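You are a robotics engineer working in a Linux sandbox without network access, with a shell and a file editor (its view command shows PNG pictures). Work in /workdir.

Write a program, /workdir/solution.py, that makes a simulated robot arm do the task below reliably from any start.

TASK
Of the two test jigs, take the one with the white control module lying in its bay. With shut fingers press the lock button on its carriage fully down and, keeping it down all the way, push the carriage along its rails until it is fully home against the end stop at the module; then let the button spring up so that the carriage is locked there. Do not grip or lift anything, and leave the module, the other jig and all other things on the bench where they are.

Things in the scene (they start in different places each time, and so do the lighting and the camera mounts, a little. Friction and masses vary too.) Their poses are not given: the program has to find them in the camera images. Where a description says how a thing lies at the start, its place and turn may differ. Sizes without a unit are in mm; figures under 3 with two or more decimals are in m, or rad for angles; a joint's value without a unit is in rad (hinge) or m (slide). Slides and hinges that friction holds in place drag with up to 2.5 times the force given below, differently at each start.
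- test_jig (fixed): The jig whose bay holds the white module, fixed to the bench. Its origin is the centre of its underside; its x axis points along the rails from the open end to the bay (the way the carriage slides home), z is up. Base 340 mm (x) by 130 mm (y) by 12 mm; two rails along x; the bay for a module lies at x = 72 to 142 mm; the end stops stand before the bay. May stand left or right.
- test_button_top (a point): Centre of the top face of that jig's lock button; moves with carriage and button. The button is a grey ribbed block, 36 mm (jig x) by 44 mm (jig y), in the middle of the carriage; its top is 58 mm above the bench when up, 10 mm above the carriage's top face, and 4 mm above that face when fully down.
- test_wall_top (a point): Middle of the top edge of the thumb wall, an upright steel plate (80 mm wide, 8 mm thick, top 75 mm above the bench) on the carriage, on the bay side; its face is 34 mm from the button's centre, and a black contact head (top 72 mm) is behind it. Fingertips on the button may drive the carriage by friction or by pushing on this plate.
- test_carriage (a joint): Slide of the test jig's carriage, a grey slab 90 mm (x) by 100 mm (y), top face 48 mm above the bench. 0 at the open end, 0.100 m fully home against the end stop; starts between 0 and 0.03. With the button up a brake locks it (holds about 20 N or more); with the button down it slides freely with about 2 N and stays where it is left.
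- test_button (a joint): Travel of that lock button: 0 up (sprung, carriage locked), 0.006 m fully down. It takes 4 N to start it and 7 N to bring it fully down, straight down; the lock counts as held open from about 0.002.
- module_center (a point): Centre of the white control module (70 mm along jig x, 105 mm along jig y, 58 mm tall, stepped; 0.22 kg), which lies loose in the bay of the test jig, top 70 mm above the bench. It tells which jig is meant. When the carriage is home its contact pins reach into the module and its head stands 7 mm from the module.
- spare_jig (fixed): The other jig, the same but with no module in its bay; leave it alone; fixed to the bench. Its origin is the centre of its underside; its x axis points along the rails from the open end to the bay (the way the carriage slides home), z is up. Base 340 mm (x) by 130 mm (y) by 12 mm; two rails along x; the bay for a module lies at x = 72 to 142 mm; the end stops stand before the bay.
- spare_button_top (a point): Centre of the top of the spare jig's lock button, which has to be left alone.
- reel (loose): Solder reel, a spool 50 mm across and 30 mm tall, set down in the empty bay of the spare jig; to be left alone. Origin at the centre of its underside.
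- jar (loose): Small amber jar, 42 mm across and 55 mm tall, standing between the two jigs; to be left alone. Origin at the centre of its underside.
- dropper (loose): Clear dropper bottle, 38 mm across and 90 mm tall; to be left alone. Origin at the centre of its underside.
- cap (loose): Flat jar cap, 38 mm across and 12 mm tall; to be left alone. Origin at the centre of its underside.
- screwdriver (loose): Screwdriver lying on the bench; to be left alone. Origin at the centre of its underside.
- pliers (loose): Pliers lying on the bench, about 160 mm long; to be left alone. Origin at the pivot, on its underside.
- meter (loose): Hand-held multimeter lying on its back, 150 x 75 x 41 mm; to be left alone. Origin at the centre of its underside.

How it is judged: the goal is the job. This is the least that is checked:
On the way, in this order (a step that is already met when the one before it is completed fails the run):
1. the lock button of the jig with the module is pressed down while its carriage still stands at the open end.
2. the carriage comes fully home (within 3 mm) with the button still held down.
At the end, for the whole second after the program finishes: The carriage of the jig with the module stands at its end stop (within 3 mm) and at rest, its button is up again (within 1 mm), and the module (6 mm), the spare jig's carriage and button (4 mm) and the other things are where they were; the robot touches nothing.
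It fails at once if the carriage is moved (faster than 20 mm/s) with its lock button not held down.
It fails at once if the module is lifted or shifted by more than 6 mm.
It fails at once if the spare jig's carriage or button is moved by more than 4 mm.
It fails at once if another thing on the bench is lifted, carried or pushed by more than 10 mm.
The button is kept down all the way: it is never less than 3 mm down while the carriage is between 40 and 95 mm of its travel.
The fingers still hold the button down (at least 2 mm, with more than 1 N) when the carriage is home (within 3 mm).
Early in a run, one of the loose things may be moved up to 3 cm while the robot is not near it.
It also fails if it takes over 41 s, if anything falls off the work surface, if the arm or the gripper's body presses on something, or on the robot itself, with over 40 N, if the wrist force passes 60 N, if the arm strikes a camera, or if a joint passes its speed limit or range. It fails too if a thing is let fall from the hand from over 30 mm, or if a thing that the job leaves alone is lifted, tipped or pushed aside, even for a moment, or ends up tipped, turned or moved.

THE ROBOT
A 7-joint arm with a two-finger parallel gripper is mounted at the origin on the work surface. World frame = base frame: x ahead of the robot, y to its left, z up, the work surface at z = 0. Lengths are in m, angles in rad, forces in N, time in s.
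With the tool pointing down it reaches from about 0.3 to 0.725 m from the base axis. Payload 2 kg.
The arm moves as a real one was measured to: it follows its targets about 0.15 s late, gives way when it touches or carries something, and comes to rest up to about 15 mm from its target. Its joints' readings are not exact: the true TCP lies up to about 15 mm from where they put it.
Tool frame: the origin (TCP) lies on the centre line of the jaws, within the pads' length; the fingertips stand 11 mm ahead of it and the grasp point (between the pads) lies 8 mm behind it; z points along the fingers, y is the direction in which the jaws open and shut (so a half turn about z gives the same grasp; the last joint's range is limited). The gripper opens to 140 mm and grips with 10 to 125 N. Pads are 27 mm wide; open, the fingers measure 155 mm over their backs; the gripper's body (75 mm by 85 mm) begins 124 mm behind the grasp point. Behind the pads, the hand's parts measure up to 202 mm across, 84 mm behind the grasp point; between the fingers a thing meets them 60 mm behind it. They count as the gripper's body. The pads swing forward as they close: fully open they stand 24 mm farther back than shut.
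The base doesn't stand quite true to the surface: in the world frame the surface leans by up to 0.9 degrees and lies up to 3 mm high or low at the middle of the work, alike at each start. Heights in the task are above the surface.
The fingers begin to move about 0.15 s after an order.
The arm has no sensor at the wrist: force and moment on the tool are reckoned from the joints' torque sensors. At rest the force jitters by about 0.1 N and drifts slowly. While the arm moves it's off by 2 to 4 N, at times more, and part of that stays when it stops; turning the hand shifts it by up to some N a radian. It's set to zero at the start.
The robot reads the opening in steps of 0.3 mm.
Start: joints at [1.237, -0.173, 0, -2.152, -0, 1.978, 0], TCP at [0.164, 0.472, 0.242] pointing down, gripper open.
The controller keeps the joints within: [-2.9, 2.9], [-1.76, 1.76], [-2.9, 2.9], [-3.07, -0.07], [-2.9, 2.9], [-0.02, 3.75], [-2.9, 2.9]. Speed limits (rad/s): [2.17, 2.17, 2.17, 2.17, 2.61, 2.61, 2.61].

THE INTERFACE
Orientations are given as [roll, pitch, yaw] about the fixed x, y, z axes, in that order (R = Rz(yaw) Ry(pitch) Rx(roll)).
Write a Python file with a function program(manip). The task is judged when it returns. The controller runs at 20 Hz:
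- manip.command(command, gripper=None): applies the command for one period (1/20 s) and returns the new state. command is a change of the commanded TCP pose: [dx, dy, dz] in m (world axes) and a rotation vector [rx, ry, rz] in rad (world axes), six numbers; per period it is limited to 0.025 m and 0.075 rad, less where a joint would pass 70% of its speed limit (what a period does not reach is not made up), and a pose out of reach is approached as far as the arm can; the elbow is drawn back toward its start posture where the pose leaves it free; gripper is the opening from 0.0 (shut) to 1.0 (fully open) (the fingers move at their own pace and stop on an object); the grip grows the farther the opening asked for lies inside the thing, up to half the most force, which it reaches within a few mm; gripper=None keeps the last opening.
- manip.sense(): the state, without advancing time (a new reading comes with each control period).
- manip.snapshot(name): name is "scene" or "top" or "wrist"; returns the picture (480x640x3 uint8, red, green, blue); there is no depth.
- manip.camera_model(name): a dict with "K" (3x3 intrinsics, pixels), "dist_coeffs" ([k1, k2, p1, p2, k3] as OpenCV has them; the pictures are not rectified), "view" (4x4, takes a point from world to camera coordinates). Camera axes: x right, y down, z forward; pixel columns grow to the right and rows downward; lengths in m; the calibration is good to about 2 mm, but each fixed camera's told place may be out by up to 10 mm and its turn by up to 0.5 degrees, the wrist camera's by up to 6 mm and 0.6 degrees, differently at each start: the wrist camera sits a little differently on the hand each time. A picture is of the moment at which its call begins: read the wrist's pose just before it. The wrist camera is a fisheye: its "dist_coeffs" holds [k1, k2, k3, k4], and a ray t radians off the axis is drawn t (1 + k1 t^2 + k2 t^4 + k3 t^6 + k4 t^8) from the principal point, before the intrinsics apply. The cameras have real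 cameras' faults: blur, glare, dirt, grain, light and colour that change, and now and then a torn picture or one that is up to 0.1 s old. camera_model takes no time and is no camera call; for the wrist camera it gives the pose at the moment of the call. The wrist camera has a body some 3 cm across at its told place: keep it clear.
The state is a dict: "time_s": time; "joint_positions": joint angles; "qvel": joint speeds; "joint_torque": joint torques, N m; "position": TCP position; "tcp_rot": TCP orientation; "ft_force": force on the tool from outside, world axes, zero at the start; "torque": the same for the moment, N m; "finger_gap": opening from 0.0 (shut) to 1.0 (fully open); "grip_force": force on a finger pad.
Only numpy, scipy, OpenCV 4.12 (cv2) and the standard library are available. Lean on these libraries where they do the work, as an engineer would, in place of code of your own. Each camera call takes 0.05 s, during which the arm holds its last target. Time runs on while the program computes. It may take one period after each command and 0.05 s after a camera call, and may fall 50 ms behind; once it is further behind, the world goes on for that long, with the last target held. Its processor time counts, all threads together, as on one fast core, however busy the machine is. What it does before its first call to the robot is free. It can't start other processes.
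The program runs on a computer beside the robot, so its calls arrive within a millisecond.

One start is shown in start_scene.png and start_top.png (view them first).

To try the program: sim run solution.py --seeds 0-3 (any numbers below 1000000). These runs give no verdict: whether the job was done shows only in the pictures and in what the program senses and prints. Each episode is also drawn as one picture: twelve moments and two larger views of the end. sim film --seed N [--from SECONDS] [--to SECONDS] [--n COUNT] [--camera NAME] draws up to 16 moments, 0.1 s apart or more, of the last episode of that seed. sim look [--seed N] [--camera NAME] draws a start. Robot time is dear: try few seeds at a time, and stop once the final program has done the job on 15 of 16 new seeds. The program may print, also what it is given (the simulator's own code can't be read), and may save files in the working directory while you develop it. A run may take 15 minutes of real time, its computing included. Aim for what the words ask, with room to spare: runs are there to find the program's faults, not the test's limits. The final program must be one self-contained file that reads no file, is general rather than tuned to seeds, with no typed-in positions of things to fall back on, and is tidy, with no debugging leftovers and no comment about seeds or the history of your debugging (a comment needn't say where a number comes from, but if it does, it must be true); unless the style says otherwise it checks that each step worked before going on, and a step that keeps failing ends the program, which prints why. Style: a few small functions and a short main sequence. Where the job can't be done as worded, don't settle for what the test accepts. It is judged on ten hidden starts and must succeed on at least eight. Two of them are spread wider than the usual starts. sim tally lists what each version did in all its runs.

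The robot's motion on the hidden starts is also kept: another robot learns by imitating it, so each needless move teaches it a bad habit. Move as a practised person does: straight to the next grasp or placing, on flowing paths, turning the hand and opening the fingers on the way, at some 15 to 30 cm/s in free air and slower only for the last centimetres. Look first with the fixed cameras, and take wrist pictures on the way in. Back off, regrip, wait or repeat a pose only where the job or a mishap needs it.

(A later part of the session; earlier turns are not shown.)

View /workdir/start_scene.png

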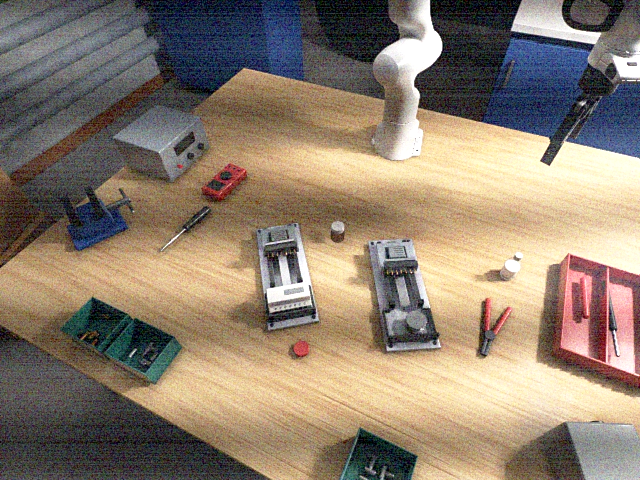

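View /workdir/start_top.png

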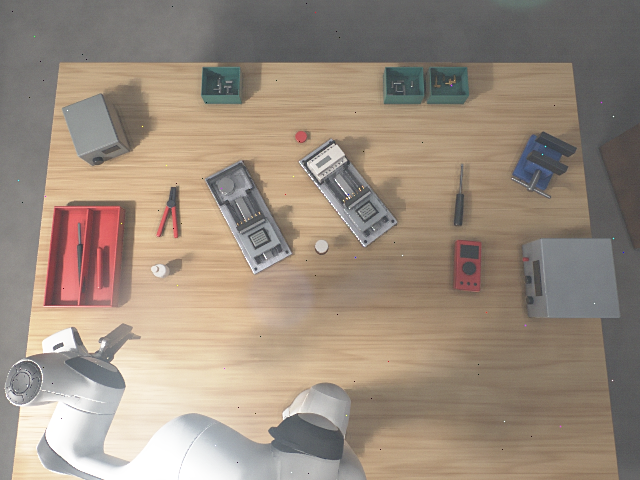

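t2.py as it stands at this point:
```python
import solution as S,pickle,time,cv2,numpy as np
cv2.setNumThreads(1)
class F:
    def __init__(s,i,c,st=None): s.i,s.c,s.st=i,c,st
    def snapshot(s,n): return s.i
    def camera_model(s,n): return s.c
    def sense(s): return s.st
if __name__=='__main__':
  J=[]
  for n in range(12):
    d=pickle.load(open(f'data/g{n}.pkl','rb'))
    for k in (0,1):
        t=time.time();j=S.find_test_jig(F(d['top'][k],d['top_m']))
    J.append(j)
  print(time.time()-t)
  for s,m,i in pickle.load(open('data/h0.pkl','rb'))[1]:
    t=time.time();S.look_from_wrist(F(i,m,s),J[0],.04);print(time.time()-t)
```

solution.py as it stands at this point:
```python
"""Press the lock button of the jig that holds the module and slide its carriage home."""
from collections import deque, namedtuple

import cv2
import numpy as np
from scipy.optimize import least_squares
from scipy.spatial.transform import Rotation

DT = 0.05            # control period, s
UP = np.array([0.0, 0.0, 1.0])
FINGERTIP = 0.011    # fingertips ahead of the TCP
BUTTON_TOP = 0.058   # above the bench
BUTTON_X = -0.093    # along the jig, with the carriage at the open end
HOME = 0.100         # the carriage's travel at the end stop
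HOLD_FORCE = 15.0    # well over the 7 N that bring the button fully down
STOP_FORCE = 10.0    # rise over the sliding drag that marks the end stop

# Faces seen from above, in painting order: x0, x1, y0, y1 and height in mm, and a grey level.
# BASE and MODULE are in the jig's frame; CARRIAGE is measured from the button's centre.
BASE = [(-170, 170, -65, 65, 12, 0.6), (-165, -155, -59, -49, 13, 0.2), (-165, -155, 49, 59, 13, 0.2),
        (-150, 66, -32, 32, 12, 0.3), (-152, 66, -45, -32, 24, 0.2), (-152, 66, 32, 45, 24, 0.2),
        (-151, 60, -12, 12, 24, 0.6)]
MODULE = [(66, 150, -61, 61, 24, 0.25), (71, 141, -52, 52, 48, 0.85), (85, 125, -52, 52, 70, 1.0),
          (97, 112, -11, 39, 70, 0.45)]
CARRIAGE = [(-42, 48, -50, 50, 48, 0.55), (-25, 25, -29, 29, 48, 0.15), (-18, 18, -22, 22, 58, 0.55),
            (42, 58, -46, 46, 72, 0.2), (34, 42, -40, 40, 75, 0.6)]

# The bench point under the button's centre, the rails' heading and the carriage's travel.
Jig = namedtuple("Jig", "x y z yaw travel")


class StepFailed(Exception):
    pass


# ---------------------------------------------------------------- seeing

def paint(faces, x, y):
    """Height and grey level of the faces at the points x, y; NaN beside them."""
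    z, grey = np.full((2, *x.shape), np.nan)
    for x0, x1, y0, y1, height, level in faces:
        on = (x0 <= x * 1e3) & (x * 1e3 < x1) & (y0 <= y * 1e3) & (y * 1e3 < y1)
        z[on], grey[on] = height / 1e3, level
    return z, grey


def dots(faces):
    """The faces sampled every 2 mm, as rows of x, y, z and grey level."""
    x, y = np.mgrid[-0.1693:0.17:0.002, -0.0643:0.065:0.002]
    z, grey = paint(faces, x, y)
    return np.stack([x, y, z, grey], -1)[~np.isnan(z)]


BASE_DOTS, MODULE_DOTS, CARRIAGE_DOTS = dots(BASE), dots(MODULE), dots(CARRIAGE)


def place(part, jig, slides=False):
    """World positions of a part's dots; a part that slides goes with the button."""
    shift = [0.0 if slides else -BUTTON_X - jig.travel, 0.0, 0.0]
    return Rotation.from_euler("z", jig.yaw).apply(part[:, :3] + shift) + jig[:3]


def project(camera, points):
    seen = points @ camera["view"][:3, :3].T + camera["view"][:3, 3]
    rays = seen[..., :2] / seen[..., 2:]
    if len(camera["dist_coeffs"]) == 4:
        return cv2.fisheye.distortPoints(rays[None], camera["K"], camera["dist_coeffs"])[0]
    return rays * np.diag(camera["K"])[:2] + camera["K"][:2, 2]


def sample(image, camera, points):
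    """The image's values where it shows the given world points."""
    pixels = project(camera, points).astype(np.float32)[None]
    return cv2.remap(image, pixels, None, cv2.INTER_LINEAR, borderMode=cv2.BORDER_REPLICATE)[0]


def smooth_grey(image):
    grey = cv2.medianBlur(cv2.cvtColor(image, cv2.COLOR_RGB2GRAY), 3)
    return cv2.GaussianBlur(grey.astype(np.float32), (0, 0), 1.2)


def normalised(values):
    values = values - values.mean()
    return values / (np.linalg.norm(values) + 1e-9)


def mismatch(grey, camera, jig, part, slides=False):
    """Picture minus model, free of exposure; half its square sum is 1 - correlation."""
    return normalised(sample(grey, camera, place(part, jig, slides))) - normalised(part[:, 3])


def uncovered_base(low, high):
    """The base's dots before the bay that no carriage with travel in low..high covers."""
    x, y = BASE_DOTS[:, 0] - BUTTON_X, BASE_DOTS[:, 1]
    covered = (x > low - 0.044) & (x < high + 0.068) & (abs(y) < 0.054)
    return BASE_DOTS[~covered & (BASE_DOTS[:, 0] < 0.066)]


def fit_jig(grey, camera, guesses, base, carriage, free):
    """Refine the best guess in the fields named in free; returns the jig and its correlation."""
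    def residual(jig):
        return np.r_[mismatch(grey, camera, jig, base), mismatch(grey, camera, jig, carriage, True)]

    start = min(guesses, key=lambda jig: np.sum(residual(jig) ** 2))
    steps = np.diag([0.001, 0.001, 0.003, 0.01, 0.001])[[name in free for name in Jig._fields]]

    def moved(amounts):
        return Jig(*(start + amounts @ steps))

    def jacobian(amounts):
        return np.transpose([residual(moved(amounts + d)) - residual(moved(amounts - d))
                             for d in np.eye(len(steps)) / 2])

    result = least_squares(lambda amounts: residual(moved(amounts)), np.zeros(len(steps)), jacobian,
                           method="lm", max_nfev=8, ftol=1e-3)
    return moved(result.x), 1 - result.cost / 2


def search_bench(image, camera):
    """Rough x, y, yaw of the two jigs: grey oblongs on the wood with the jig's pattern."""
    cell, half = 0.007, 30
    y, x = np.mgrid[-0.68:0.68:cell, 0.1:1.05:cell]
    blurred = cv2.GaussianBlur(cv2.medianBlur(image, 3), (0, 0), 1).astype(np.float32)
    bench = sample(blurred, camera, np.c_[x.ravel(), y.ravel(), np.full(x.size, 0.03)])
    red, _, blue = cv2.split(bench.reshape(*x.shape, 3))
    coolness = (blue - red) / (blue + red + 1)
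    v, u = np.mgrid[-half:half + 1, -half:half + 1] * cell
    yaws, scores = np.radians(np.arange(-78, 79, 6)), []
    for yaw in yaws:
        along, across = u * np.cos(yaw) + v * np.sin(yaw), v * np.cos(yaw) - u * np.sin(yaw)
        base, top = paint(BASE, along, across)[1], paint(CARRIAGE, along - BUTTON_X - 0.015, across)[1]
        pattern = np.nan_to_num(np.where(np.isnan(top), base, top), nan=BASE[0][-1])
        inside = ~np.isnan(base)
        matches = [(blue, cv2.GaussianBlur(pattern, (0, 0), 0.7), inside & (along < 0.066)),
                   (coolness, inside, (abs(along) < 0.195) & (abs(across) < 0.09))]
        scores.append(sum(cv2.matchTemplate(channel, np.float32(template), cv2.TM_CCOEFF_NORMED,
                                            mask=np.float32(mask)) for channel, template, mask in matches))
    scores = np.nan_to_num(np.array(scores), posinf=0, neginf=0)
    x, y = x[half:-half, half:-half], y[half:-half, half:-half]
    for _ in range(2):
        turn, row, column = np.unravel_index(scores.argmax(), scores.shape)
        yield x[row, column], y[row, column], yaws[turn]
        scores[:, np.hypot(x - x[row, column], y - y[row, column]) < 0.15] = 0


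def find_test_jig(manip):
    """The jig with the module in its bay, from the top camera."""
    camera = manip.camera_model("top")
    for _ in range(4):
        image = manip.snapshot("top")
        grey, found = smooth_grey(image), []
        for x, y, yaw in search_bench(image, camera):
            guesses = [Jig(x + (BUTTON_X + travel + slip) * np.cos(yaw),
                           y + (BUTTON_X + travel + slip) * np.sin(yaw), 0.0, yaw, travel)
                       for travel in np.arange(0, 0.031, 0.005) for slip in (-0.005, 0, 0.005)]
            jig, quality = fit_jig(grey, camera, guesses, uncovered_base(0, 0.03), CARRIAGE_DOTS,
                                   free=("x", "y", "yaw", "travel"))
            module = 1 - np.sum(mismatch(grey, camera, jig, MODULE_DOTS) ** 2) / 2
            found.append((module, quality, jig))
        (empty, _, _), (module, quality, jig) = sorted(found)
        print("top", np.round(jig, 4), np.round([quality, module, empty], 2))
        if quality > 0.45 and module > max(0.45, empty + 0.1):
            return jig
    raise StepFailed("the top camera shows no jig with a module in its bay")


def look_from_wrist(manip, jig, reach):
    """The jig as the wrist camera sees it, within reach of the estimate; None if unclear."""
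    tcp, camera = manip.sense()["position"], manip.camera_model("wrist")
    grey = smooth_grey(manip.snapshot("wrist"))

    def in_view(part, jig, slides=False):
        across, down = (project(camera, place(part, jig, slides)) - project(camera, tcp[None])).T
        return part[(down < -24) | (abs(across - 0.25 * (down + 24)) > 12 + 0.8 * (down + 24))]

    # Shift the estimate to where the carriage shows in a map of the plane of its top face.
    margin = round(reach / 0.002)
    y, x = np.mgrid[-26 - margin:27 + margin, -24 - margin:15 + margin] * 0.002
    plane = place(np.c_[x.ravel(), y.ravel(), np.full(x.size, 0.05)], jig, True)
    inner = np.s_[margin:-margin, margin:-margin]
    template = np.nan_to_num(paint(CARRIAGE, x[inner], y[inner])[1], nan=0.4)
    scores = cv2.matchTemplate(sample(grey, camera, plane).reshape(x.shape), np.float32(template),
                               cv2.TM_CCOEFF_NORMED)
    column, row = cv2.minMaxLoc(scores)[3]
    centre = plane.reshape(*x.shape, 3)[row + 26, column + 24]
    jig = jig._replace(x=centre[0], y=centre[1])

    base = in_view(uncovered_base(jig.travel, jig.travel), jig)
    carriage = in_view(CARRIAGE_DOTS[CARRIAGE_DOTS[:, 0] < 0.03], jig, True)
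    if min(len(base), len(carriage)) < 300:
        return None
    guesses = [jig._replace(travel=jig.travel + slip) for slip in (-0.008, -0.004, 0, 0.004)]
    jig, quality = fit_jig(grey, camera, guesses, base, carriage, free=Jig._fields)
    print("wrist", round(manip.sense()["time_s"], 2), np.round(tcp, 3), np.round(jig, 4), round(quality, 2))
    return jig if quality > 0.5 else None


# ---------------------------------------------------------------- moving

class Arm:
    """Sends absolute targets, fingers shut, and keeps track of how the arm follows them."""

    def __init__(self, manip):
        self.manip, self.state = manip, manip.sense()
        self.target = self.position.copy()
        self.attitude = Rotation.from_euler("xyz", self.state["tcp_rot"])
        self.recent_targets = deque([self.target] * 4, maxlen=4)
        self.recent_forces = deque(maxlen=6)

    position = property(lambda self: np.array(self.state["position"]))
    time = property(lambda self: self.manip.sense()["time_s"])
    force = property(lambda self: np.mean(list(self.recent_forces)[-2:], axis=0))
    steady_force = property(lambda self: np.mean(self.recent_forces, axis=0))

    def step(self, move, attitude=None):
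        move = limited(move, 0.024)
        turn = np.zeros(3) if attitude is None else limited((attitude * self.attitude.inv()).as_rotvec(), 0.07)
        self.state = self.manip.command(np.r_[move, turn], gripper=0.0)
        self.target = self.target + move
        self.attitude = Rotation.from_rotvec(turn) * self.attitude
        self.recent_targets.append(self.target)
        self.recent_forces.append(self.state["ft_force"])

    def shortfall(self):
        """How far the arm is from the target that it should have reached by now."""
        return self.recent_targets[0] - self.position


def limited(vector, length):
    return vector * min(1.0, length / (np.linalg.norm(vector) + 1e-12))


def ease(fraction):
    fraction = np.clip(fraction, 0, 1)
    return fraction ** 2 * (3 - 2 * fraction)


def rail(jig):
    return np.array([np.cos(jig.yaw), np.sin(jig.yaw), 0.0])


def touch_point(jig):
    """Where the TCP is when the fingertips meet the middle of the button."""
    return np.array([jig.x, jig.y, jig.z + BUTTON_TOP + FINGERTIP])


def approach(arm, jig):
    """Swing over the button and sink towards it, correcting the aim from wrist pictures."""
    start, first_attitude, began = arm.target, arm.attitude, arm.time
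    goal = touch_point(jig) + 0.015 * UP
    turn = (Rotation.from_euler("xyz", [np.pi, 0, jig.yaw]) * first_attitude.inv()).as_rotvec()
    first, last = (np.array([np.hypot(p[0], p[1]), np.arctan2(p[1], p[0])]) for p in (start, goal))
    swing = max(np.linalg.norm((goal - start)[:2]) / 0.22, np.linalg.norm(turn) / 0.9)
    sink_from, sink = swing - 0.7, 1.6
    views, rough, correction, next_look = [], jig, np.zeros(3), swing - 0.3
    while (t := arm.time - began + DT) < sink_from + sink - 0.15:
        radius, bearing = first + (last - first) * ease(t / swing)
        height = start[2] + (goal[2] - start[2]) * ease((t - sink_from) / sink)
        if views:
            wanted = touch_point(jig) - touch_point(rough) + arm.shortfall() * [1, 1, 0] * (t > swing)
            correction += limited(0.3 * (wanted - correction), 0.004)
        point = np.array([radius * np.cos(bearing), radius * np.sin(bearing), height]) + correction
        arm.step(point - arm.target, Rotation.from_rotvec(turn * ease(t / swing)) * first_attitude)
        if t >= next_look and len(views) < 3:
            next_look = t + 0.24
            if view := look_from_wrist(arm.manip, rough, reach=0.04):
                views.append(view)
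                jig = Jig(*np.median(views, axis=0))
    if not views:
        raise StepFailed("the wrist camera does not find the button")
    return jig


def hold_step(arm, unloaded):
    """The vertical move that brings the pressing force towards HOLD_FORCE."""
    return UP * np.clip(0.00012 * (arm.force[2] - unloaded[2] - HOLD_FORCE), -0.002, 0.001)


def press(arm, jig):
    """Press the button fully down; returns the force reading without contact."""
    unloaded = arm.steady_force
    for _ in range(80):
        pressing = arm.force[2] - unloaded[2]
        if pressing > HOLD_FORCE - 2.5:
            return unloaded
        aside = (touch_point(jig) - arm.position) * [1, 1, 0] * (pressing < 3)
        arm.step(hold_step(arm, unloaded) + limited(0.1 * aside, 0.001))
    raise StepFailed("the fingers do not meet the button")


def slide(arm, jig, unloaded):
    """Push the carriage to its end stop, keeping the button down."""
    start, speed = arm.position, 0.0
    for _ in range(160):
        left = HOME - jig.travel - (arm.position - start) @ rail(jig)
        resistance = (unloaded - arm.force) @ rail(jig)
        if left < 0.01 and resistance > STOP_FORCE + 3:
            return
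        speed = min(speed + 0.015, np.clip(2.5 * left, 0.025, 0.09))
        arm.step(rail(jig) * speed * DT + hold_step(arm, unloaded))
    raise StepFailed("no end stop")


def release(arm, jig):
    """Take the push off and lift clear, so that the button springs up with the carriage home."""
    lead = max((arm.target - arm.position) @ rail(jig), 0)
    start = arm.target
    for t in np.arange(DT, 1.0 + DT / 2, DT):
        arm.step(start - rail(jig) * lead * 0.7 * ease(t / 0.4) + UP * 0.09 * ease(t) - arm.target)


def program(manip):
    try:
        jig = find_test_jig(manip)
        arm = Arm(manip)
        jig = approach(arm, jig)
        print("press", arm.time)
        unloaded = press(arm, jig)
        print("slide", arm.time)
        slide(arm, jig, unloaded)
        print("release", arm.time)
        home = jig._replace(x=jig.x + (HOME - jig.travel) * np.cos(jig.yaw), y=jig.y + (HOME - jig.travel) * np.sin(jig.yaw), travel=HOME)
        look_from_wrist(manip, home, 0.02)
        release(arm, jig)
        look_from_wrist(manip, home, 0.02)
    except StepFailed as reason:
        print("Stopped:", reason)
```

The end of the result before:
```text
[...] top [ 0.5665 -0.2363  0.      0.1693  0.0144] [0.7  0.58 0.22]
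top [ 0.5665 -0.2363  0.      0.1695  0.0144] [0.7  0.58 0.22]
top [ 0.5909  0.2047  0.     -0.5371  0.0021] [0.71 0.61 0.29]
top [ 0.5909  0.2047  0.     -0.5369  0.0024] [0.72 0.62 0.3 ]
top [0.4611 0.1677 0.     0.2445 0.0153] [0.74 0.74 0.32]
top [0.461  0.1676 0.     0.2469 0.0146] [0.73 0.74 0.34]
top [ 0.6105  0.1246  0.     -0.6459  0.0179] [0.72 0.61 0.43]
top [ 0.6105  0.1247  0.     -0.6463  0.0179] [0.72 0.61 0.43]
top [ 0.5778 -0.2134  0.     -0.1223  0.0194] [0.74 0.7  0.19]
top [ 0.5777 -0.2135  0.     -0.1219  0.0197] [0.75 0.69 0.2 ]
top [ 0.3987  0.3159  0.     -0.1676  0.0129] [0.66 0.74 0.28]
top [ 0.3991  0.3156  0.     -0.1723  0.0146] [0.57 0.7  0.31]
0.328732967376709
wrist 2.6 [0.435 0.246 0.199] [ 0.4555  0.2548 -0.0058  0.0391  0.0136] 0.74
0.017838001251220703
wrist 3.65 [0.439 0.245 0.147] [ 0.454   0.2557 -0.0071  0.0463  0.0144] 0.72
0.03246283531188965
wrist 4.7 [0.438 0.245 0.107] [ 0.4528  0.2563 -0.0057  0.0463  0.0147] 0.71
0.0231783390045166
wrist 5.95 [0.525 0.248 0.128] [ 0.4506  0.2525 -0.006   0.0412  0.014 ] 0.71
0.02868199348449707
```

```bash
cd /workdir; cat > go.sh <<'E'
cat solution.py rec_tail.py > dev.py; sim run dev.py --seeds $1
E
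cat > lg.py <<'E'
import pickle,sys,numpy as np
np.set_printoptions(suppress=True,linewidth=200)
log,pics=pickle.load(open(f'data/r{sys.argv[1]}.pkl','rb'))
a=log[-25][1]['tcp_rot'][2];R=np.array([[np.cos(a),np.sin(a),0],[-np.sin(a),np.cos(a),0],[0,0,1]])
for p,s in log[::int(sys.argv[3]) if len(sys.argv)>3 else 1]:
    if s['time_s']>float(sys.argv[2]): print('%.2f'%s['time_s'],(R@s['position']*1e3).round(1),(R@(p-s['position'])*1e3).round(1),(R@s['ft_force']).round(1),np.round(s['tcp_rot'],3))
E
sh go.sh 0; python3 lg.py 0 2
```

```text
seed 0: ran (8.02 s, 0.22 s of it while the program computed)
  peaks (forces smoothed over 0.04 s; joint_speed as a share of its limit): {'wrist_N': 20.37, 'joint_speed': 0.19}
  printed:
    top [0.4414 0.255  0.     0.0193 0.013 ] [0.61 0.74 0.41]
    wrist 1.67 [0.407 0.296 0.229] [ 0.4577  0.2563 -0.0076  0.0281  0.0136] 0.65
    wrist 1.92 [0.435 0.261 0.2  ] [ 0.4573  0.2545 -0.016   0.0256  0.0152] 0.67
    wrist 2.17 [0.453 0.249 0.158] [ 0.4541  0.255  -0.0081  0.0385  0.0145] 0.69
    press 2.6167
    slide 3.4667
    release 5.6167
    wrist 5.67 [0.543 0.257 0.069] [ 0.5359  0.2559 -0.005   0.0452  0.1016] 0.72
    wrist 6.72 [0.556 0.267 0.14 ] [ 0.537   0.2543 -0.0023  0.0458  0.1002] 0.76
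    data/r0.pkl
seed 0 drawn, picture: /workdir/pics/film_14_0.png
1 run
2.02 [451.9 242.8 174.4] [  8.   10.  -27.6] [ 3.3 -3.6 -1.4] [3.127 0.014 0.057]
2.07 [454.5 242.3 166.4] [  6.3  12.  -27.9] [ 3.5 -4.7 -1.5] [3.124 0.012 0.053]
2.12 [456.1 243.5 157.6] [  5.3  11.7 -26.9] [ 2.8 -3.8 -1.4] [3.123 0.011 0.05 ]
2.22 [457.1 247.5 139.2] [  5.    8.1 -21.6] [ 1.5 -2.9 -2.4] [3.12  0.011 0.049]
2.27 [457.2 249.  131.4] [  5.2   6.3 -19.9] [ 1.2 -3.  -0.8] [3.118 0.012 0.05 ]
2.32 [457.8 250.3 124.6] [  5.1   4.7 -18.9] [ 2.7 -2.4 -0. ] [3.117 0.012 0.049]
2.37 [458.4 250.9 117.8] [  4.8   3.9 -17.6] [ 2.8 -3.9 -2.4] [3.117 0.011 0.048]
2.42 [459.  250.6 111.2] [  4.5   3.9 -16.2] [ 2.6 -3.2 -1.6] [3.116 0.011 0.045]
2.47 [459.6 249.9 105.1] [  4.1   4.4 -14.8] [ 3.3 -3.2 -1. ] [3.116 0.011 0.042]
2.52 [460.2 249.1  99.4] [  3.6   5.2 -13.3] [ 3.8 -4.4 -1.6] [3.115 0.011 0.039]
2.57 [460.6 248.5  94.4] [  3.1   6.  -11.7] [ 4.5 -4.  -0.8] [3.115 0.011 0.036]
2.62 [460.9 248.1  89.9] [  2.7   6.6 -10.1] [ 4.6 -3.7 -0.8] [3.115 0.01  0.034]
2.67 [461.1 248.2  85.9] [ 2.5  6.7 -7.8] [ 4.2 -3.7 -1.2] [3.115 0.01  0.033]
2.72 [461.1 248.5  82.5] [ 2.4  6.5 -6.2] [ 3.5 -3.7 -2. ] [3.115 0.01  0.033]
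2.77 [461.1 248.9  79.8] [ 2.4  6.1 -5.3] [ 3.6 -3.8 -1.7] [3.116 0.01  0.033]
2.82 [461.1 249.4  77.8] [ 2.3  5.7 -5.1] [ 3.3 -4.1 -1. ] [3.116 0.01  0.033]
2.87 [461.1 249.8  76.2] [ 2.2  5.2 -5.3] [ 3.  -4.5 -0.8] [3.116 0.009 0.033]
2.92 [461.2 250.1  74.8] [ 2.1  4.9 -5.7] [ 3.8 -3.9 -0.7] [3.117 0.009 0.033]
2.97 [461.2 250.2  73.5] [ 2.1  4.7 -6.2] [ 4.1 -3.7  0.3] [3.117 0.009 0.033]
3.02 [461.2 250.2  72.4] [ 1.9  4.5 -6.7] [ 3.3 -4.   2.2] [3.117 0.008 0.033]
3.07 [461.2 250.2  71.8] [ 1.9  4.4 -7.6] [ 4.3 -3.8  2.9] [3.118 0.008 0.032]
3.12 [461.2 250.2  71.5] [ 1.9  4.5 -8.6] [ 4.3 -3.8  3.2] [3.118 0.008 0.032]
3.17 [461.2 250.2  71. ] [ 1.9  4.5 -9.4] [ 4.3 -4.1  3.3] [3.119 0.008 0.032]
3.22 [461.2 250.2  70.4] [  1.9   4.5 -10.1] [ 4.2 -4.3  4.2] [3.12  0.007 0.032]
3.27 [461.2 250.2  69.7] [  1.9   4.5 -10.5] [ 4.1 -4.3  5.2] [3.12  0.007 0.032]
3.32 [461.2 250.2  68.8] [  1.9   4.4 -10.7] [ 3.6 -4.3  5.5] [3.121 0.006 0.032]
3.37 [461.2 250.3  67.9] [  1.9   4.4 -10.8] [ 3.1 -5.   6. ] [3.121 0.006 0.032]
3.42 [461.3 250.3  67.1] [  1.8   4.4 -10.9] [ 2.2 -5.  11.4] [3.121 0.006 0.032]
3.47 [461.3 250.4  67. ] [  1.8   4.3 -11.4] [ 0.3 -5.8 12.3] [3.122 0.006 0.031]
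3.52 [461.3 250.3  67. ] [  2.5   4.4 -11.6] [ 0.4 -5.5 13.1] [3.122 0.006 0.031]
3.57 [461.3 250.3  67. ] [  4.    4.4 -11.7] [ 0.6 -5.6 13.9] [3.122 0.006 0.031]
3.62 [461.3 250.3  66.9] [  6.3   4.5 -11.7] [ 0.3 -5.3 14.2] [3.123 0.006 0.031]
3.67 [461.4 250.2  66.9] [  9.2   4.6 -11.6] [-0.1 -5.  14.3] [3.123 0.007 0.03 ]
3.72 [461.6 250.2  67. ] [ 12.8   4.7 -11.6] [-0.3 -4.6 12.2] [3.123 0.007 0.03 ]
3.77 [461.9 250.1  67.2] [ 17.    4.8 -11.8] [-0.5 -4.   9.3] [3.124 0.007 0.029]
3.82 [462.6 250.1  67.2] [ 20.7   4.9 -12.2] [-1.  -4.5  9.4] [3.126 0.007 0.026]
3.87 [464.4 250.   67.2] [ 23.4   5.  -12.8] [-2.4 -4.4  8.7] [3.127 0.006 0.023]
3.92 [467.5 250.   67.3] [ 24.9   5.1 -13.4] [-2.4 -3.7  9. ] [3.127 0.005 0.02 ]
3.97 [471.7 250.   67.4] [ 25.1   5.2 -14. ] [-3.1 -3.9  9.6] [3.128 0.002 0.017]
4.02 [476.8 250.   67.4] [ 24.5   5.3 -14.6] [-2.8 -2.6 11.2] [ 3.129 -0.001  0.015]
4.07 [482.5 250.   67.5] [ 23.4   5.3 -15. ] [-2.4 -3.  12. ] [ 3.13  -0.004  0.014]
4.12 [488.4 250.   67.6] [ 21.9   5.4 -15.4] [-0.9 -4.9 12.5] [ 3.131 -0.008  0.014]
4.17 [494.4 250.   67.7] [ 20.4   5.5 -15.7] [-1.3 -3.9 13. ] [ 3.132 -0.012  0.013]
4.22 [500.3 250.   67.8] [ 19.    5.6 -15.9] [-0.  -4.5 13.7] [ 3.133 -0.016  0.013]
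4.27 [506.2 250.   67.9] [ 17.7   5.6 -16. ] [ 0.2 -6.2 13.6] [ 3.134 -0.019  0.014]
4.32 [511.8 250.   68.1] [ 16.5   5.7 -16.2] [-0.9 -5.6 12.9] [ 3.134 -0.023  0.014]
4.37 [517.3 250.   68.2] [ 15.4   5.8 -16.3] [-2.1 -6.6 12.2] [ 3.135 -0.027  0.014]
4.42 [522.4 250.   68.3] [ 14.    5.9 -16.6] [-1.8 -5.6 12.6] [ 3.135 -0.029  0.014]
4.47 [527.1 250.   68.4] [ 12.4   5.9 -16.8] [-0.4 -6.4 14.4] [ 3.135 -0.03   0.015]
4.52 [531.5 249.9  68.5] [ 10.4   6.  -16.9] [-0.9 -6.8 15.6] [ 3.134 -0.031  0.015]
4.57 [535.5 249.9  68.6] [  8.3   6.  -16.8] [-0.4 -6.6 15.7] [ 3.134 -0.031  0.015]
4.62 [539.1 250.   68.6] [  6.1   6.  -16.6] [-1.6 -6.6 16.1] [ 3.133 -0.032  0.015]
4.67 [542.1 250.   68.7] [  4.4   6.  -16.4] [-1.4 -6.6 15.3] [ 3.133 -0.032  0.015]
4.72 [544.6 250.   68.7] [  3.2   6.  -16.2] [-0.7 -6.5 16.5] [ 3.133 -0.031  0.015]
4.77 [545.1 249.9  68.7] [  3.9   6.1 -15.9] [-2.6 -6.7 15.1] [ 3.132 -0.027  0.015]
4.82 [545.2 250.   68.6] [  5.1   6.1 -15.6] [-3.  -7.1 17.3] [ 3.131 -0.024  0.014]
4.87 [545.2 249.9  68.7] [  6.3   6.1 -15.3] [-3.1 -6.9 14.9] [ 3.13  -0.021  0.014]
4.92 [545.3 249.9  68.7] [  7.4   6.2 -15. ] [-3.4 -6.6 15.4] [ 3.129 -0.019  0.014]
4.97 [545.4 249.9  68.7] [  8.6   6.2 -14.8] [-4.2 -6.5 14.9] [ 3.129 -0.017  0.014]
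5.02 [545.5 249.9  68.7] [  9.7   6.2 -14.6] [-4.7 -6.4 14.4] [ 3.129 -0.015  0.014]
5.07 [545.6 249.9  68.6] [ 10.9   6.3 -14.5] [-4.9 -6.6 14.9] [ 3.128 -0.013  0.013]
5.12 [545.7 249.8  68.6] [ 12.    6.3 -14.4] [-5.6 -6.5 14.7] [ 3.127 -0.01   0.013]
5.17 [545.8 249.8  68.6] [ 13.2   6.3 -14.2] [-6.3 -6.9 15. ] [ 3.127 -0.008  0.013]
5.22 [545.9 249.8  68.6] [ 14.3   6.4 -14.1] [-6.8 -6.8 15.4] [ 3.126 -0.005  0.013]
5.27 [546.  249.8  68.6] [ 15.5   6.4 -13.9] [-7.  -6.8 15.3] [ 3.126 -0.003  0.013]
5.32 [546.1 249.8  68.6] [ 16.6   6.5 -13.6] [-7.3 -6.5 14.8] [ 3.125 -0.     0.013]
5.37 [546.2 249.7  68.6] [ 17.8   6.5 -13.5] [-7.8 -6.3 15. ] [3.125 0.002 0.013]
5.42 [546.3 249.7  68.6] [ 19.    6.5 -13.3] [-8.4 -6.3 14.9] [3.124 0.005 0.013]
5.47 [546.4 249.7  68.6] [ 20.1   6.6 -13.1] [-8.8 -6.4 15.1] [3.124 0.007 0.012]
5.52 [546.5 249.7  68.6] [ 21.3   6.6 -13. ] [-9.  -6.7 14.8] [3.123 0.01  0.012]
5.57 [546.6 249.7  68.6] [ 22.4   6.7 -12.8] [-9.4 -6.6 14.7] [3.123 0.013 0.012]
5.62 [546.7 249.6  68.6] [ 23.6   6.7 -12.7] [-10.1  -6.4  14.8] [3.122 0.015 0.012]
5.72 [546.9 249.6  68.5] [ 22.7   6.7 -12. ] [-10.2  -6.7  14.5] [3.122 0.021 0.012]
5.77 [546.9 249.6  68.5] [ 20.7   6.7 -10.1] [-10.3  -6.5  14.9] [3.121 0.023 0.012]
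5.82 [546.9 249.6  68.6] [18.1  6.6 -7.2] [-9.7 -6.4 14. ] [3.121 0.024 0.011]
5.87 [546.8 249.7  68.6] [15.1  6.5 -3.3] [-9.  -6.9 13. ] [3.121 0.025 0.011]
5.92 [546.8 249.7  68.6] [12.1  6.4  1.4] [-8.2 -7.7 12.5] [3.121 0.025 0.012]
5.97 [546.8 249.9  68.8] [9.5 6.3 6.5] [-4.5 -7.3  7.1] [3.121 0.025 0.012]
6.02 [547.2 250.1  69.4] [ 7.2  6.  11.9] [-2.8 -6.2  4.4] [3.122 0.024 0.012]
6.07 [547.9 250.6  70.7] [ 5.7  5.5 16.9] [-1.2 -6.1  2.9] [3.123 0.022 0.012]
6.12 [549.  251.3  73.4] [ 4.7  4.8 20.8] [-0.  -5.4  0. ] [3.125 0.018 0.012]
6.17 [550.8 252.7  77.6] [ 2.8  3.3 23.3] [ 3.4 -3.6 -2.4] [3.129 0.011 0.013]
6.22 [551.9 254.3  82.2] [ 1.7  1.8 25.4] [ 1.7 -6.1 -4.1] [3.132 0.007 0.014]
6.27 [552.1 255.6  86.6] [ 1.5  0.4 27.6] [ 0.5 -4.9 -5.7] [3.135 0.003 0.015]
6.32 [552.3 256.7  91.8] [ 1.4 -0.7 28.8] [ 0.4 -3.4 -4.2] [3.137 0.001 0.016]
6.37 [554.  258.2  98.4] [-0.4 -2.1 28. ] [ 3.7 -3.5 -2.3] [ 3.141 -0.005  0.017]
6.42 [557.2 259.7 106.9] [-3.5 -3.6 25. ] [ 2.4 -4.  -1.1] [-3.137 -0.014  0.017]
6.47 [559.4 260.5 115.6] [-5.7 -4.4 21. ] [ 2.8 -3.2 -0.1] [-3.134 -0.019  0.016]
6.52 [560.4 260.7 123.6] [-6.7 -4.6 16.8] [ 3.3 -3.8 -0. ] [-3.131 -0.022  0.015]
6.57 [560.5 260.6 130.4] [-6.8 -4.6 13. ] [ 2.7 -3.8 -0.5] [-3.13  -0.022  0.015]
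6.62 [560.  260.5 135.9] [-6.4 -4.4  9.4] [ 2.8 -3.1  0.3] [-3.129 -0.022  0.014]
6.67 [559.4 260.4 139.8] [-5.7 -4.3  6.1] [ 3.2 -2.6  0.1] [-3.128 -0.021  0.014]
```

```bash
cd /workdir; cat > wp.py <<'E'
import pickle,sys,cv2,numpy as np
rows=[]
for n in sys.argv[1:]:
    log,pics=pickle.load(open(f'data/r{n}.pkl','rb'))
    w=[cv2.resize(p[3][130:330,240:430,::-1],None,fx=2,fy=2,interpolation=cv2.INTER_CUBIC) for p in pics if p[0]=='wrist']
    w=(w+[w[0]*0]*5)[:5]; rows.append(np.hstack(w))
cv2.imwrite('m.png',np.vstack(rows))
E
python3 wp.py 0
```

View /workdir/m.png

View /workdir/pics/film_14_0.png

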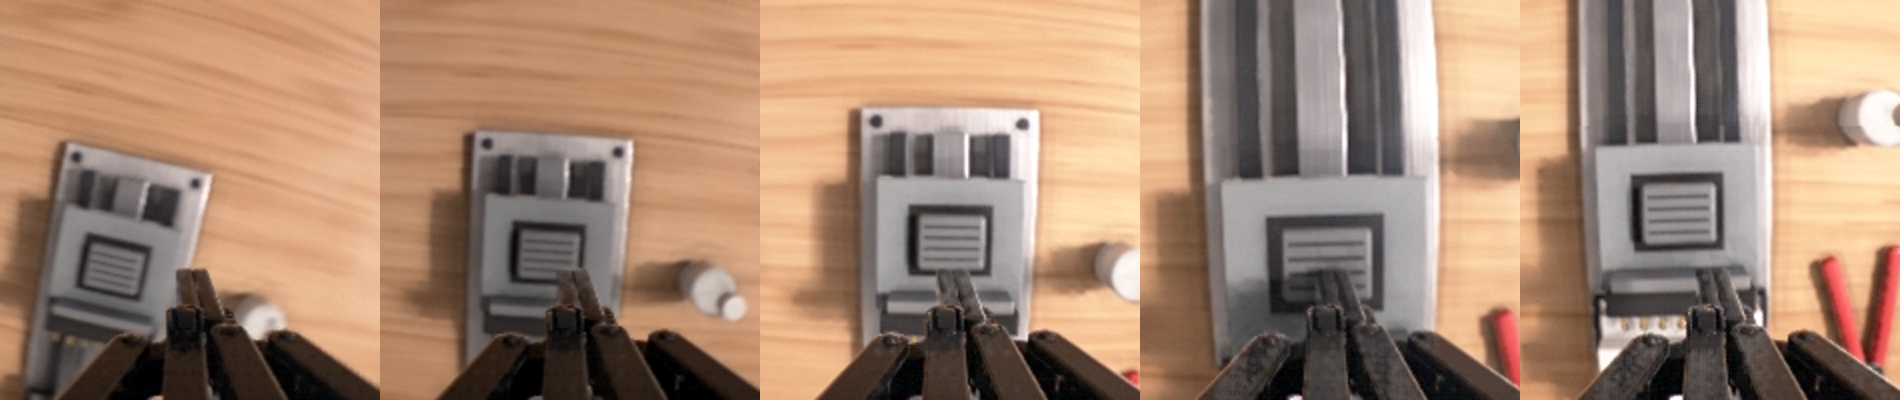

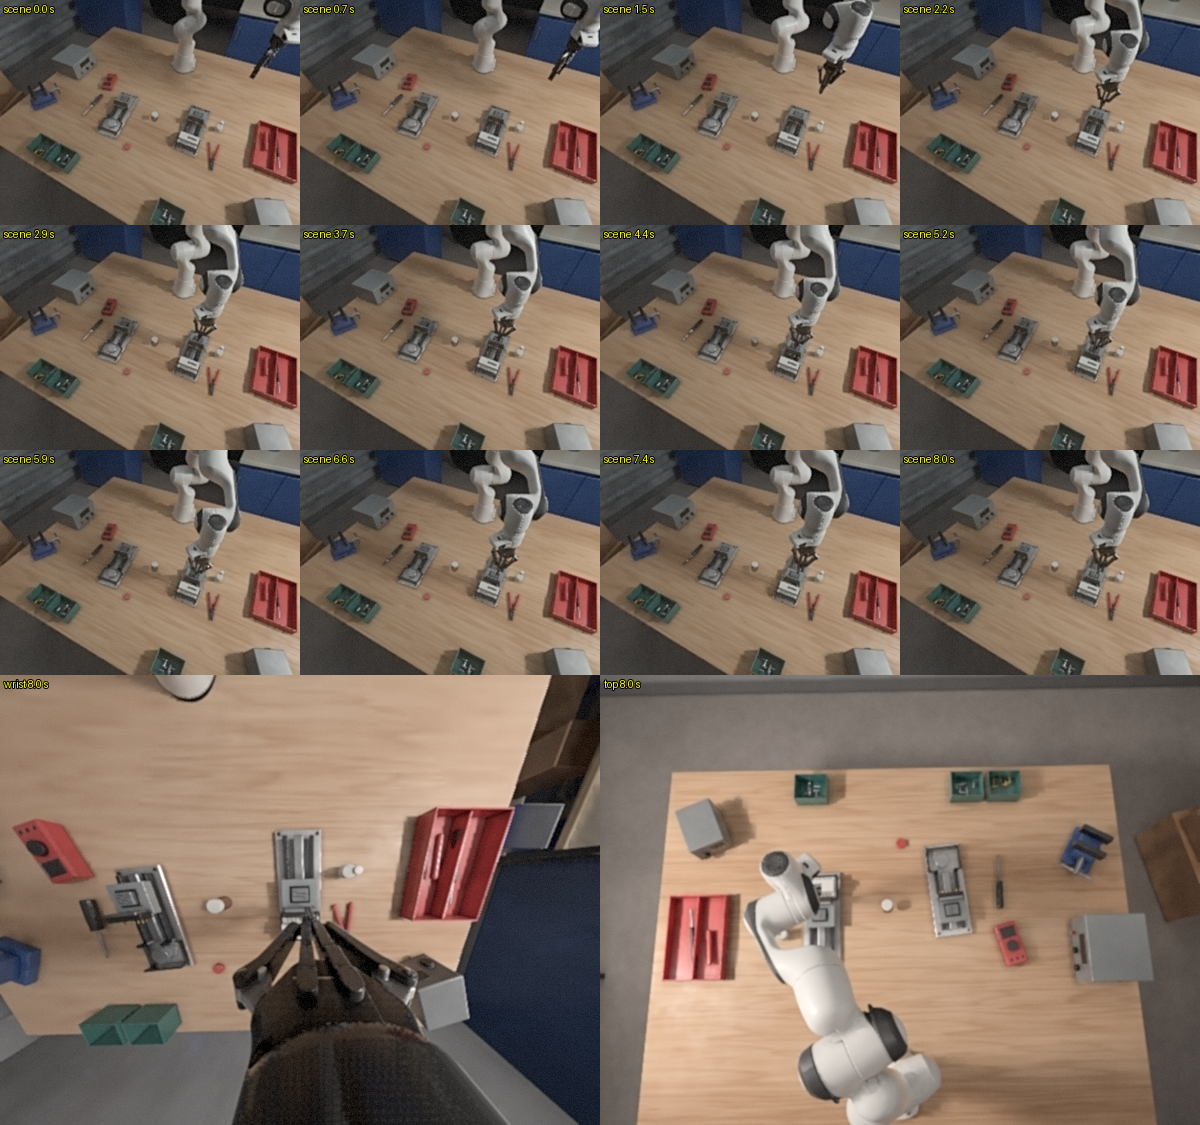

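```bash
cd /workdir; cat > ed.py <<'E'
s=open('solution.py').read()
def rep(a,b):
    global s
    assert a in s,a
    s=s.replace(a,b)
rep('''HOLD_FORCE = 15.0    # well over the 7 N that bring the button fully down
STOP_FORCE = 10.0    # rise over the sliding drag that marks the end stop
''','''HOLD_FORCE = 18.0    # well over the 7 N that bring the button fully down
STOP_FORCE = 6.0     # rise over the sliding drag that marks the end stop
PUSH_LIMIT = 18.0    # below what the brake holds
''')
rep('''            module = 1 - np.sum(mismatch(grey, camera, jig, MODULE_DOTS) ** 2) / 2
''','''            module = np.mean([1 - np.sum(mismatch(grey, camera, jig, part) ** 2) / 2
                              for part in (MODULE_DOTS, MODULE_DOTS[MODULE_DOTS[:, 2] > 0.06])])
''')
rep("module > max(0.45, empty + 0.1)","module > max(0.35, empty + 0.15)")
i=s.index('def touch_point')
s=s[:i]+'''def slid_to(jig, travel):
    x, y, _ = jig[:3] + rail(jig) * (travel - jig.travel)
    return jig._replace(x=x, y=y, travel=travel)


def touch_point(jig):
    """The TCP with the fingertips on the button, a little off centre to keep clear of the wall."""
    return jig[:3] + UP * (BUTTON_TOP + FINGERTIP) - 0.003 * rail(jig)


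def approach(arm, jig):
    """Swing over the button and sink towards it, correcting the aim from wrist pictures."""
    start, first_attitude, began = arm.target, arm.attitude, arm.time
    goal = touch_point(jig) + 0.022 * UP
    turn = (Rotation.from_euler("xyz", [np.pi, 0, jig.yaw]) * first_attitude.inv()).as_rotvec()
    first, last = (np.array([np.hypot(p[0], p[1]), np.arctan2(p[1], p[0])]) for p in (start, goal))
    swing = max(np.linalg.norm((goal - start)[:2]) / 0.22, np.linalg.norm(turn) / 0.9, 0.6)
    sink_from, sink = swing - 0.6, 1.6
    views, rough, correction, next_look = [], jig, np.zeros(3), swing - 0.2
    while (t := arm.time - began + DT) < sink_from + sink - 0.15:
        radius, bearing = first + (last - first) * ease(t / swing)
        height = start[2] + (goal[2] - start[2]) * ease((t - sink_from) / sink)
        if views:
            wanted = touch_point(jig) - touch_point(rough) + arm.shortfall() * FLAT * (t > swing)
            correction += limited(0.3 * (wanted - correction), 0.004)
        point = np.array([radius * np.cos(bearing), radius * np.sin(bearing), height]) + correction
        arm.step(point - arm.target, Rotation.from_rotvec(turn * ease(t / swing)) * first_attitude)
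        if t >= next_look and len(views) < 3:
            next_look = t + 0.24
            if view := look_from_wrist(arm.manip, rough, reach=0.04):
                views.append(view)
                jig = Jig(*np.median(views, axis=0))
    if not views:
        raise StepFailed("the wrist camera does not find the button")
    return jig


def hold_step(pressing):
    """The vertical move that brings the pressing force towards HOLD_FORCE."""
    return UP * np.clip(0.00011 * (pressing - HOLD_FORCE), -0.002, 0.001)


def press(arm, jig):
    """Press the button fully down; returns the force reading without contact."""
    unloaded = arm.steady_force
    for _ in range(60):
        pressing, gap = arm.force[2] - unloaded[2], touch_point(jig) - arm.position
        if pressing > HOLD_FORCE - 4:
            print("pressed", round(arm.time, 2), np.round(gap, 4), np.round(unloaded, 1))
            if abs(gap[2]) > 0.02:
                break
            return unloaded
        arm.step(hold_step(pressing) + limited(0.1 * gap * FLAT, 0.001) * (pressing < 3))
    raise StepFailed("the fingers do not meet the button where it should be")


def slide(arm, jig, unloaded):
    """Push the carriage along with the button down until the end stop is felt and seen."""
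    start, speed, drags, next_look = arm.position, 0.0, [], 0.0
    for _ in range(160):
        left = HOME - jig.travel - (arm.position - start) @ rail(jig)
        pressing, resistance = arm.force[2] - unloaded[2], (unloaded - arm.force) @ rail(jig)
        if left > 0.012:
            drags.append(resistance)
        elif resistance > np.median(drags[-10:] or [0]) + STOP_FORCE and arm.time >= next_look:
            next_look = arm.time + 0.25
            view = look_from_wrist(arm.manip, slid_to(jig, HOME), reach=0.03)
            print("stop", round(left, 4), round(resistance, 1), round(np.median(drags[-10:]), 1))
            if view.travel > HOME - 0.003 if view else left < 0.005:
                return
        if resistance > PUSH_LIMIT:
            raise StepFailed(f"the carriage does not slide on, {left * 1e3:.0f} mm from home")
        speed = min(speed + 0.02, np.clip(3 * left, 0.04, 0.09)) if pressing > HOLD_FORCE / 2 else 0.0
        arm.step(rail(jig) * speed * DT + hold_step(pressing))
    raise StepFailed("the carriage does not reach its end stop")


def release(arm, jig):
    """Ease the push off while lifting clear, so that the button locks the carriage where it is."""
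    start, lead = arm.target, max((arm.target - arm.position) @ rail(jig), 0)
    for t in np.linspace(DT, 1, 20):
        back = 0.6 * lead * ease(t / 0.4) + 0.015 * ease(t)
        arm.step(start - rail(jig) * back + UP * 0.1 * ease(t) - arm.target)


def program(manip):
    try:
        jig = find_test_jig(manip)
        arm = Arm(manip)
        try:
            jig = approach(arm, jig)
            unloaded = press(arm, jig)
            slide(arm, jig, unloaded)
        finally:
            release(arm, jig)
        view = look_from_wrist(manip, slid_to(jig, HOME), reach=0.03)
        print("final", view)
    except StepFailed as reason:
        print("Stopped:", reason)
'''
rep("UP = np.array([0.0, 0.0, 1.0])\n","UP = np.array([0.0, 0.0, 1.0])\nFLAT = 1.0 - UP\n")
open('solution.py','w').write(s)
E
python3 ed.py; OMP_NUM_THREADS=1 python3 t2.py | awk 'NR%2'
cat > t3.py <<'E'
from t2 import *
for n in range(12):
    d=pickle.load(open(f'data/g{n}.pkl','rb'))
    class G(F):
        k=0
        def snapshot(s,n):
            s.k+=1
            if s.k>1: raise KeyError
            return s.i
    try: S.find_test_jig(G(d['scene'][0],d['scene_m']))
    except KeyError: print('  fail')
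E
echo scene; python3 t3.py; sh go.sh 3-7
```

```text
top [0.4414 0.255  0.     0.0193 0.013 ] [0.61 0.8  0.02]
top [ 0.4704 -0.1844  0.     -0.2464  0.0159] [ 0.73  0.76 -0.05]
top [ 0.4091  0.2428  0.     -0.2087  0.0179] [ 0.68  0.81 -0.04]
top [ 0.4251 -0.1395  0.      0.6022  0.0111] [0.68 0.72 0.11]
top [ 0.5466  0.2789  0.     -0.618   0.0235] [0.62 0.62 0.06]
top [ 0.5171 -0.0705  0.     -0.1831  0.0194] [ 0.73  0.75 -0.07]
top [ 0.5665 -0.2363  0.      0.1693  0.0144] [ 0.7   0.67 -0.05]
top [ 0.5909  0.2047  0.     -0.5371  0.0021] [ 0.71  0.67 -0.05]
top [0.4611 0.1677 0.     0.2445 0.0153] [ 0.74  0.77 -0.01]
top [ 0.6105  0.1246  0.     -0.6459  0.0179] [0.72 0.66 0.06]
top [ 0.5778 -0.2134  0.     -0.1223  0.0194] [ 0.74  0.71 -0.11]
top [ 0.3987  0.3159  0.     -0.1676  0.0129] [ 0.66  0.81 -0.02]
0.3025815486907959
0.01820659637451172
0.021101713180541992
0.015101194381713867
0.025212526321411133
scene
top [ 0.5189 -0.2076  0.      0.078   0.0162] [ 0.55 -0.01 -0.01]
  fail
top [ 0.4713  0.1822  0.     -0.4816  0.0193] [0.59 0.08 0.07]
  fail
top [ 0.5162 -0.1102  0.     -0.6022  0.0135] [ 0.64  0.09 -0.05]
  fail
top [ 0.4479 -0.1494  0.      0.6173  0.0438] [0.54 0.19 0.06]
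  fail
top [ 0.5401  0.28    0.     -0.6089  0.0309] [0.59 0.24 0.11]
  fail
top [0.5634 0.2026 0.     0.5286 0.019 ] [0.58 0.19 0.1 ]
  fail
top [ 0.5685  0.1958  0.     -0.2145  0.0312] [ 0.56  0.04 -0.14]
  fail
top [ 0.595   0.2091  0.     -0.5487  0.0065] [0.66 0.53 0.11]
top [ 0.5615 -0.1982  0.     -0.3232  0.016 ] [0.61 0.19 0.02]
  fail
top [ 0.6127  0.1314  0.     -0.647   0.023 ] [0.67 0.62 0.1 ]
top [ 0.5643 -0.2089  0.     -0.1203  0.0259] [0.57 0.27 0.14]
  fail
top [ 0.5268 -0.1702  0.     -0.6261  0.0235] [ 0.67  0.18 -0.07]
  fail
seed 3: ran (9.48 s, 0.28 s of it while the program computed)
  peaks (forces smoothed over 0.04 s; joint_speed as a share of its limit): {'wrist_N': 23.94, 'joint_speed': 0.22}
  printed:
    top [ 0.4704 -0.1844  0.     -0.2464  0.0159] [ 0.73  0.76 -0.05]
    wrist 3.48 [ 0.471 -0.162  0.233] [ 0.4837 -0.1884 -0.0061 -0.235   0.0165] 0.7
    wrist 3.73 [ 0.464 -0.183  0.208] [ 0.483  -0.1875 -0.0089 -0.2363  0.0163] 0.72
    wrist 3.98 [ 0.476 -0.186  0.169] [ 0.4815 -0.1862 -0.0042 -0.2281  0.0163] 0.72
    pressed 5.83 [-0.0036  0.0006 -0.0025] [-1.2 -2.8 -1.4]
    wrist 7.13 [ 0.558 -0.206  0.067] [ 0.5581 -0.2036 -0.0028 -0.2257  0.1007] 0.77
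    stop 0.0065 8.6 2.4
    wrist 8.18 [ 0.558 -0.201  0.139] [ 0.559  -0.206  -0.0023 -0.2252  0.0999] 0.8
    final Jig(x=np.float64(0.5590477591317954), y=np.float64(-0.2060071609272677), z=np.float64(-0.002279026871902745), yaw=np.float64(-0.2252235803615361), travel=np.float64(0.09992623396047093))
    data/r4.pkl
seed 4: ran (7.98 s, 0.18 s of it while the program computed)
  peaks (forces smoothed over 0.04 s; joint_speed as a share of its limit): {'wrist_N': 23.83, 'joint_speed': 0.29}
  printed:
    top [ 0.5466  0.2789  0.     -0.618   0.0235] [0.62 0.62 0.06]
    wrist 2.18 [0.527 0.294 0.227] [ 0.5736  0.2772 -0.0149 -0.6047  0.025 ] 0.69
    wrist 2.43 [0.541 0.274 0.201] [ 0.5721  0.2778 -0.0119 -0.5844  0.0251] 0.71
    wrist 2.68 [0.555 0.276 0.158] [ 0.5701  0.2773 -0.0102 -0.5926  0.0256] 0.71
    pressed 4.03 [-0.0023 -0.0027 -0.0125] [2.5 4.4 0.4]
    wrist 5.63 [0.632 0.238 0.07 ] [ 0.6265  0.2343 -0.0102 -0.5888  0.1012] 0.75
    stop 0.0004 11.3 4.4
    wrist 6.68 [0.638 0.25  0.145] [ 0.6287  0.2335 -0.0099 -0.5888  0.1008] 0.74
    final Jig(x=np.float64(0.628720415955979), y=np.float64(0.2334535661819375), z=np.float64(-0.009934617675042836), yaw=np.float64(-0.5887667553588282), travel=np.float64(0.10079343483576832))
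    data/r1.pkl
seed 5: ran (9.57 s, 0.23 s of it while the program computed)
  peaks (forces smoothed over 0.04 s; joint_speed as a share of its limit): {'wrist_N': 23.16, 'joint_speed': 0.23}
  printed:
    top [ 0.5665 -0.2363  0.      0.1693  0.0144] [ 0.7   0.67 -0.05]
    wrist 3.88 [ 0.563 -0.225  0.227] [ 0.5767 -0.2487 -0.0088  0.1802  0.0148] 0.65
    wrist 4.12 [ 0.558 -0.239  0.202] [ 0.5774 -0.2482 -0.0189  0.1769  0.0155] 0.68
    wrist 4.38 [ 0.569 -0.245  0.159] [ 0.5762 -0.247  -0.0167  0.1785  0.0156] 0.71
    pressed 5.72 [-0.005  -0.0016 -0.0148] [ 3.9 -2.   0.8]
    wrist 7.22 [ 0.66  -0.232  0.069] [ 0.6582 -0.2288 -0.0076  0.1933  0.1027] 0.65
    stop 0.0023 10.2 3.5
    wrist 8.28 [ 0.659 -0.235  0.141] [ 0.6592 -0.2304 -0.009   0.1962  0.1029] 0.76
    final Jig(x=np.float64(0.6591810192107618), y=np.float64(-0.23038249169644337), z=np.float64(-0.009037684451723343), yaw=np.float64(0.19618106482644637), travel=np.float64(0.102856479312152))
    data/r2.pkl
seed 6: ran (8.69 s, 0.29 s of it while the program computed)
  peaks (forces smoothed over 0.04 s; joint_speed as a share of its limit): {'wrist_N': 23.22, 'joint_speed': 0.21}
  printed:
    top [ 0.5909  0.2047  0.     -0.5371  0.0021] [ 0.71  0.67 -0.05]
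    wrist 2.49 [0.573 0.224 0.228] [ 0.6157  0.2041 -0.0025 -0.5721  0.0021] 0.63
    wrist 2.74 [0.584 0.201 0.204] [ 0.6141  0.205   0.0014 -0.5376  0.0021] 0.62
    wrist 2.99 [0.599 0.204 0.168] [ 0.6127  0.2044  0.0025 -0.5457  0.0024] 0.63
    pressed 4.64 [ 0.0004 -0.0024  0.0006] [ 1.5 -4.9  0.1]
    wrist 6.34 [0.692 0.158 0.071] [ 0.6904  0.1545  0.0032 -0.5355  0.0982] 0.77
    stop 0.0027 11.2 4.9
    wrist 7.39 [0.696 0.168 0.144] [ 0.6919  0.1532  0.0034 -0.5384  0.0983] 0.74
    final Jig(x=np.float64(0.691940581065059), y=np.float64(0.15321865106248553), z=np.float64(0.0034035994994155113), yaw=np.float64(-0.5384165256103831), travel=np.float64(0.09825199540880908))
    data/r3.pkl
seed 7: ran (8.84 s, 0.29 s of it while the program computed)
  peaks (forces smoothed over 0.04 s; joint_speed as a share of its limit): {'wrist_N': 22.88, 'joint_speed': 0.21}
  printed:
    top [ 0.5171 -0.0705  0.     -0.1831  0.0194] [ 0.73  0.75 -0.07]
    wrist 3.14 [ 0.51  -0.046  0.232] [ 0.5361 -0.0793 -0.0108 -0.1758  0.0214] 0.71
    wrist 3.39 [ 0.511 -0.071  0.207] [ 0.5352 -0.0789 -0.0156 -0.1773  0.0219] 0.71
    wrist 3.64 [ 0.524 -0.076  0.165] [ 0.5328 -0.0782 -0.0108 -0.1724  0.0218] 0.71
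    pressed 5.09 [-0.0009 -0.0002 -0.0084] [-0.4 -1.7 -0.2]
    wrist 6.49 [ 0.608 -0.093  0.068] [ 0.6048 -0.0916 -0.0064 -0.1631  0.1015] 0.75
    stop 0.0017 10.5 4.4
    wrist 7.54 [ 0.609 -0.086  0.142] [ 0.6066 -0.0935 -0.0055 -0.1638  0.1006] 0.78
    final Jig(x=np.float64(0.6066005614805934), y=np.float64(-0.09352334507414793), z=np.float64(-0.005477720323698999), yaw=np.float64(-0.1637544219129565), travel=np.float64(0.10064629291018647))
    data/r5.pkl
seed 3 drawn, picture: /workdir/pics/film_19_3.png
seed 4 drawn, picture: /workdir/pics/film_19_4.png
seed 5 drawn, picture: /workdir/pics/film_19_5.png
seed 6 drawn, picture: /workdir/pics/film_19_6.png
seed 7 drawn, picture: /workdir/pics/film_19_7.png
5 run
```

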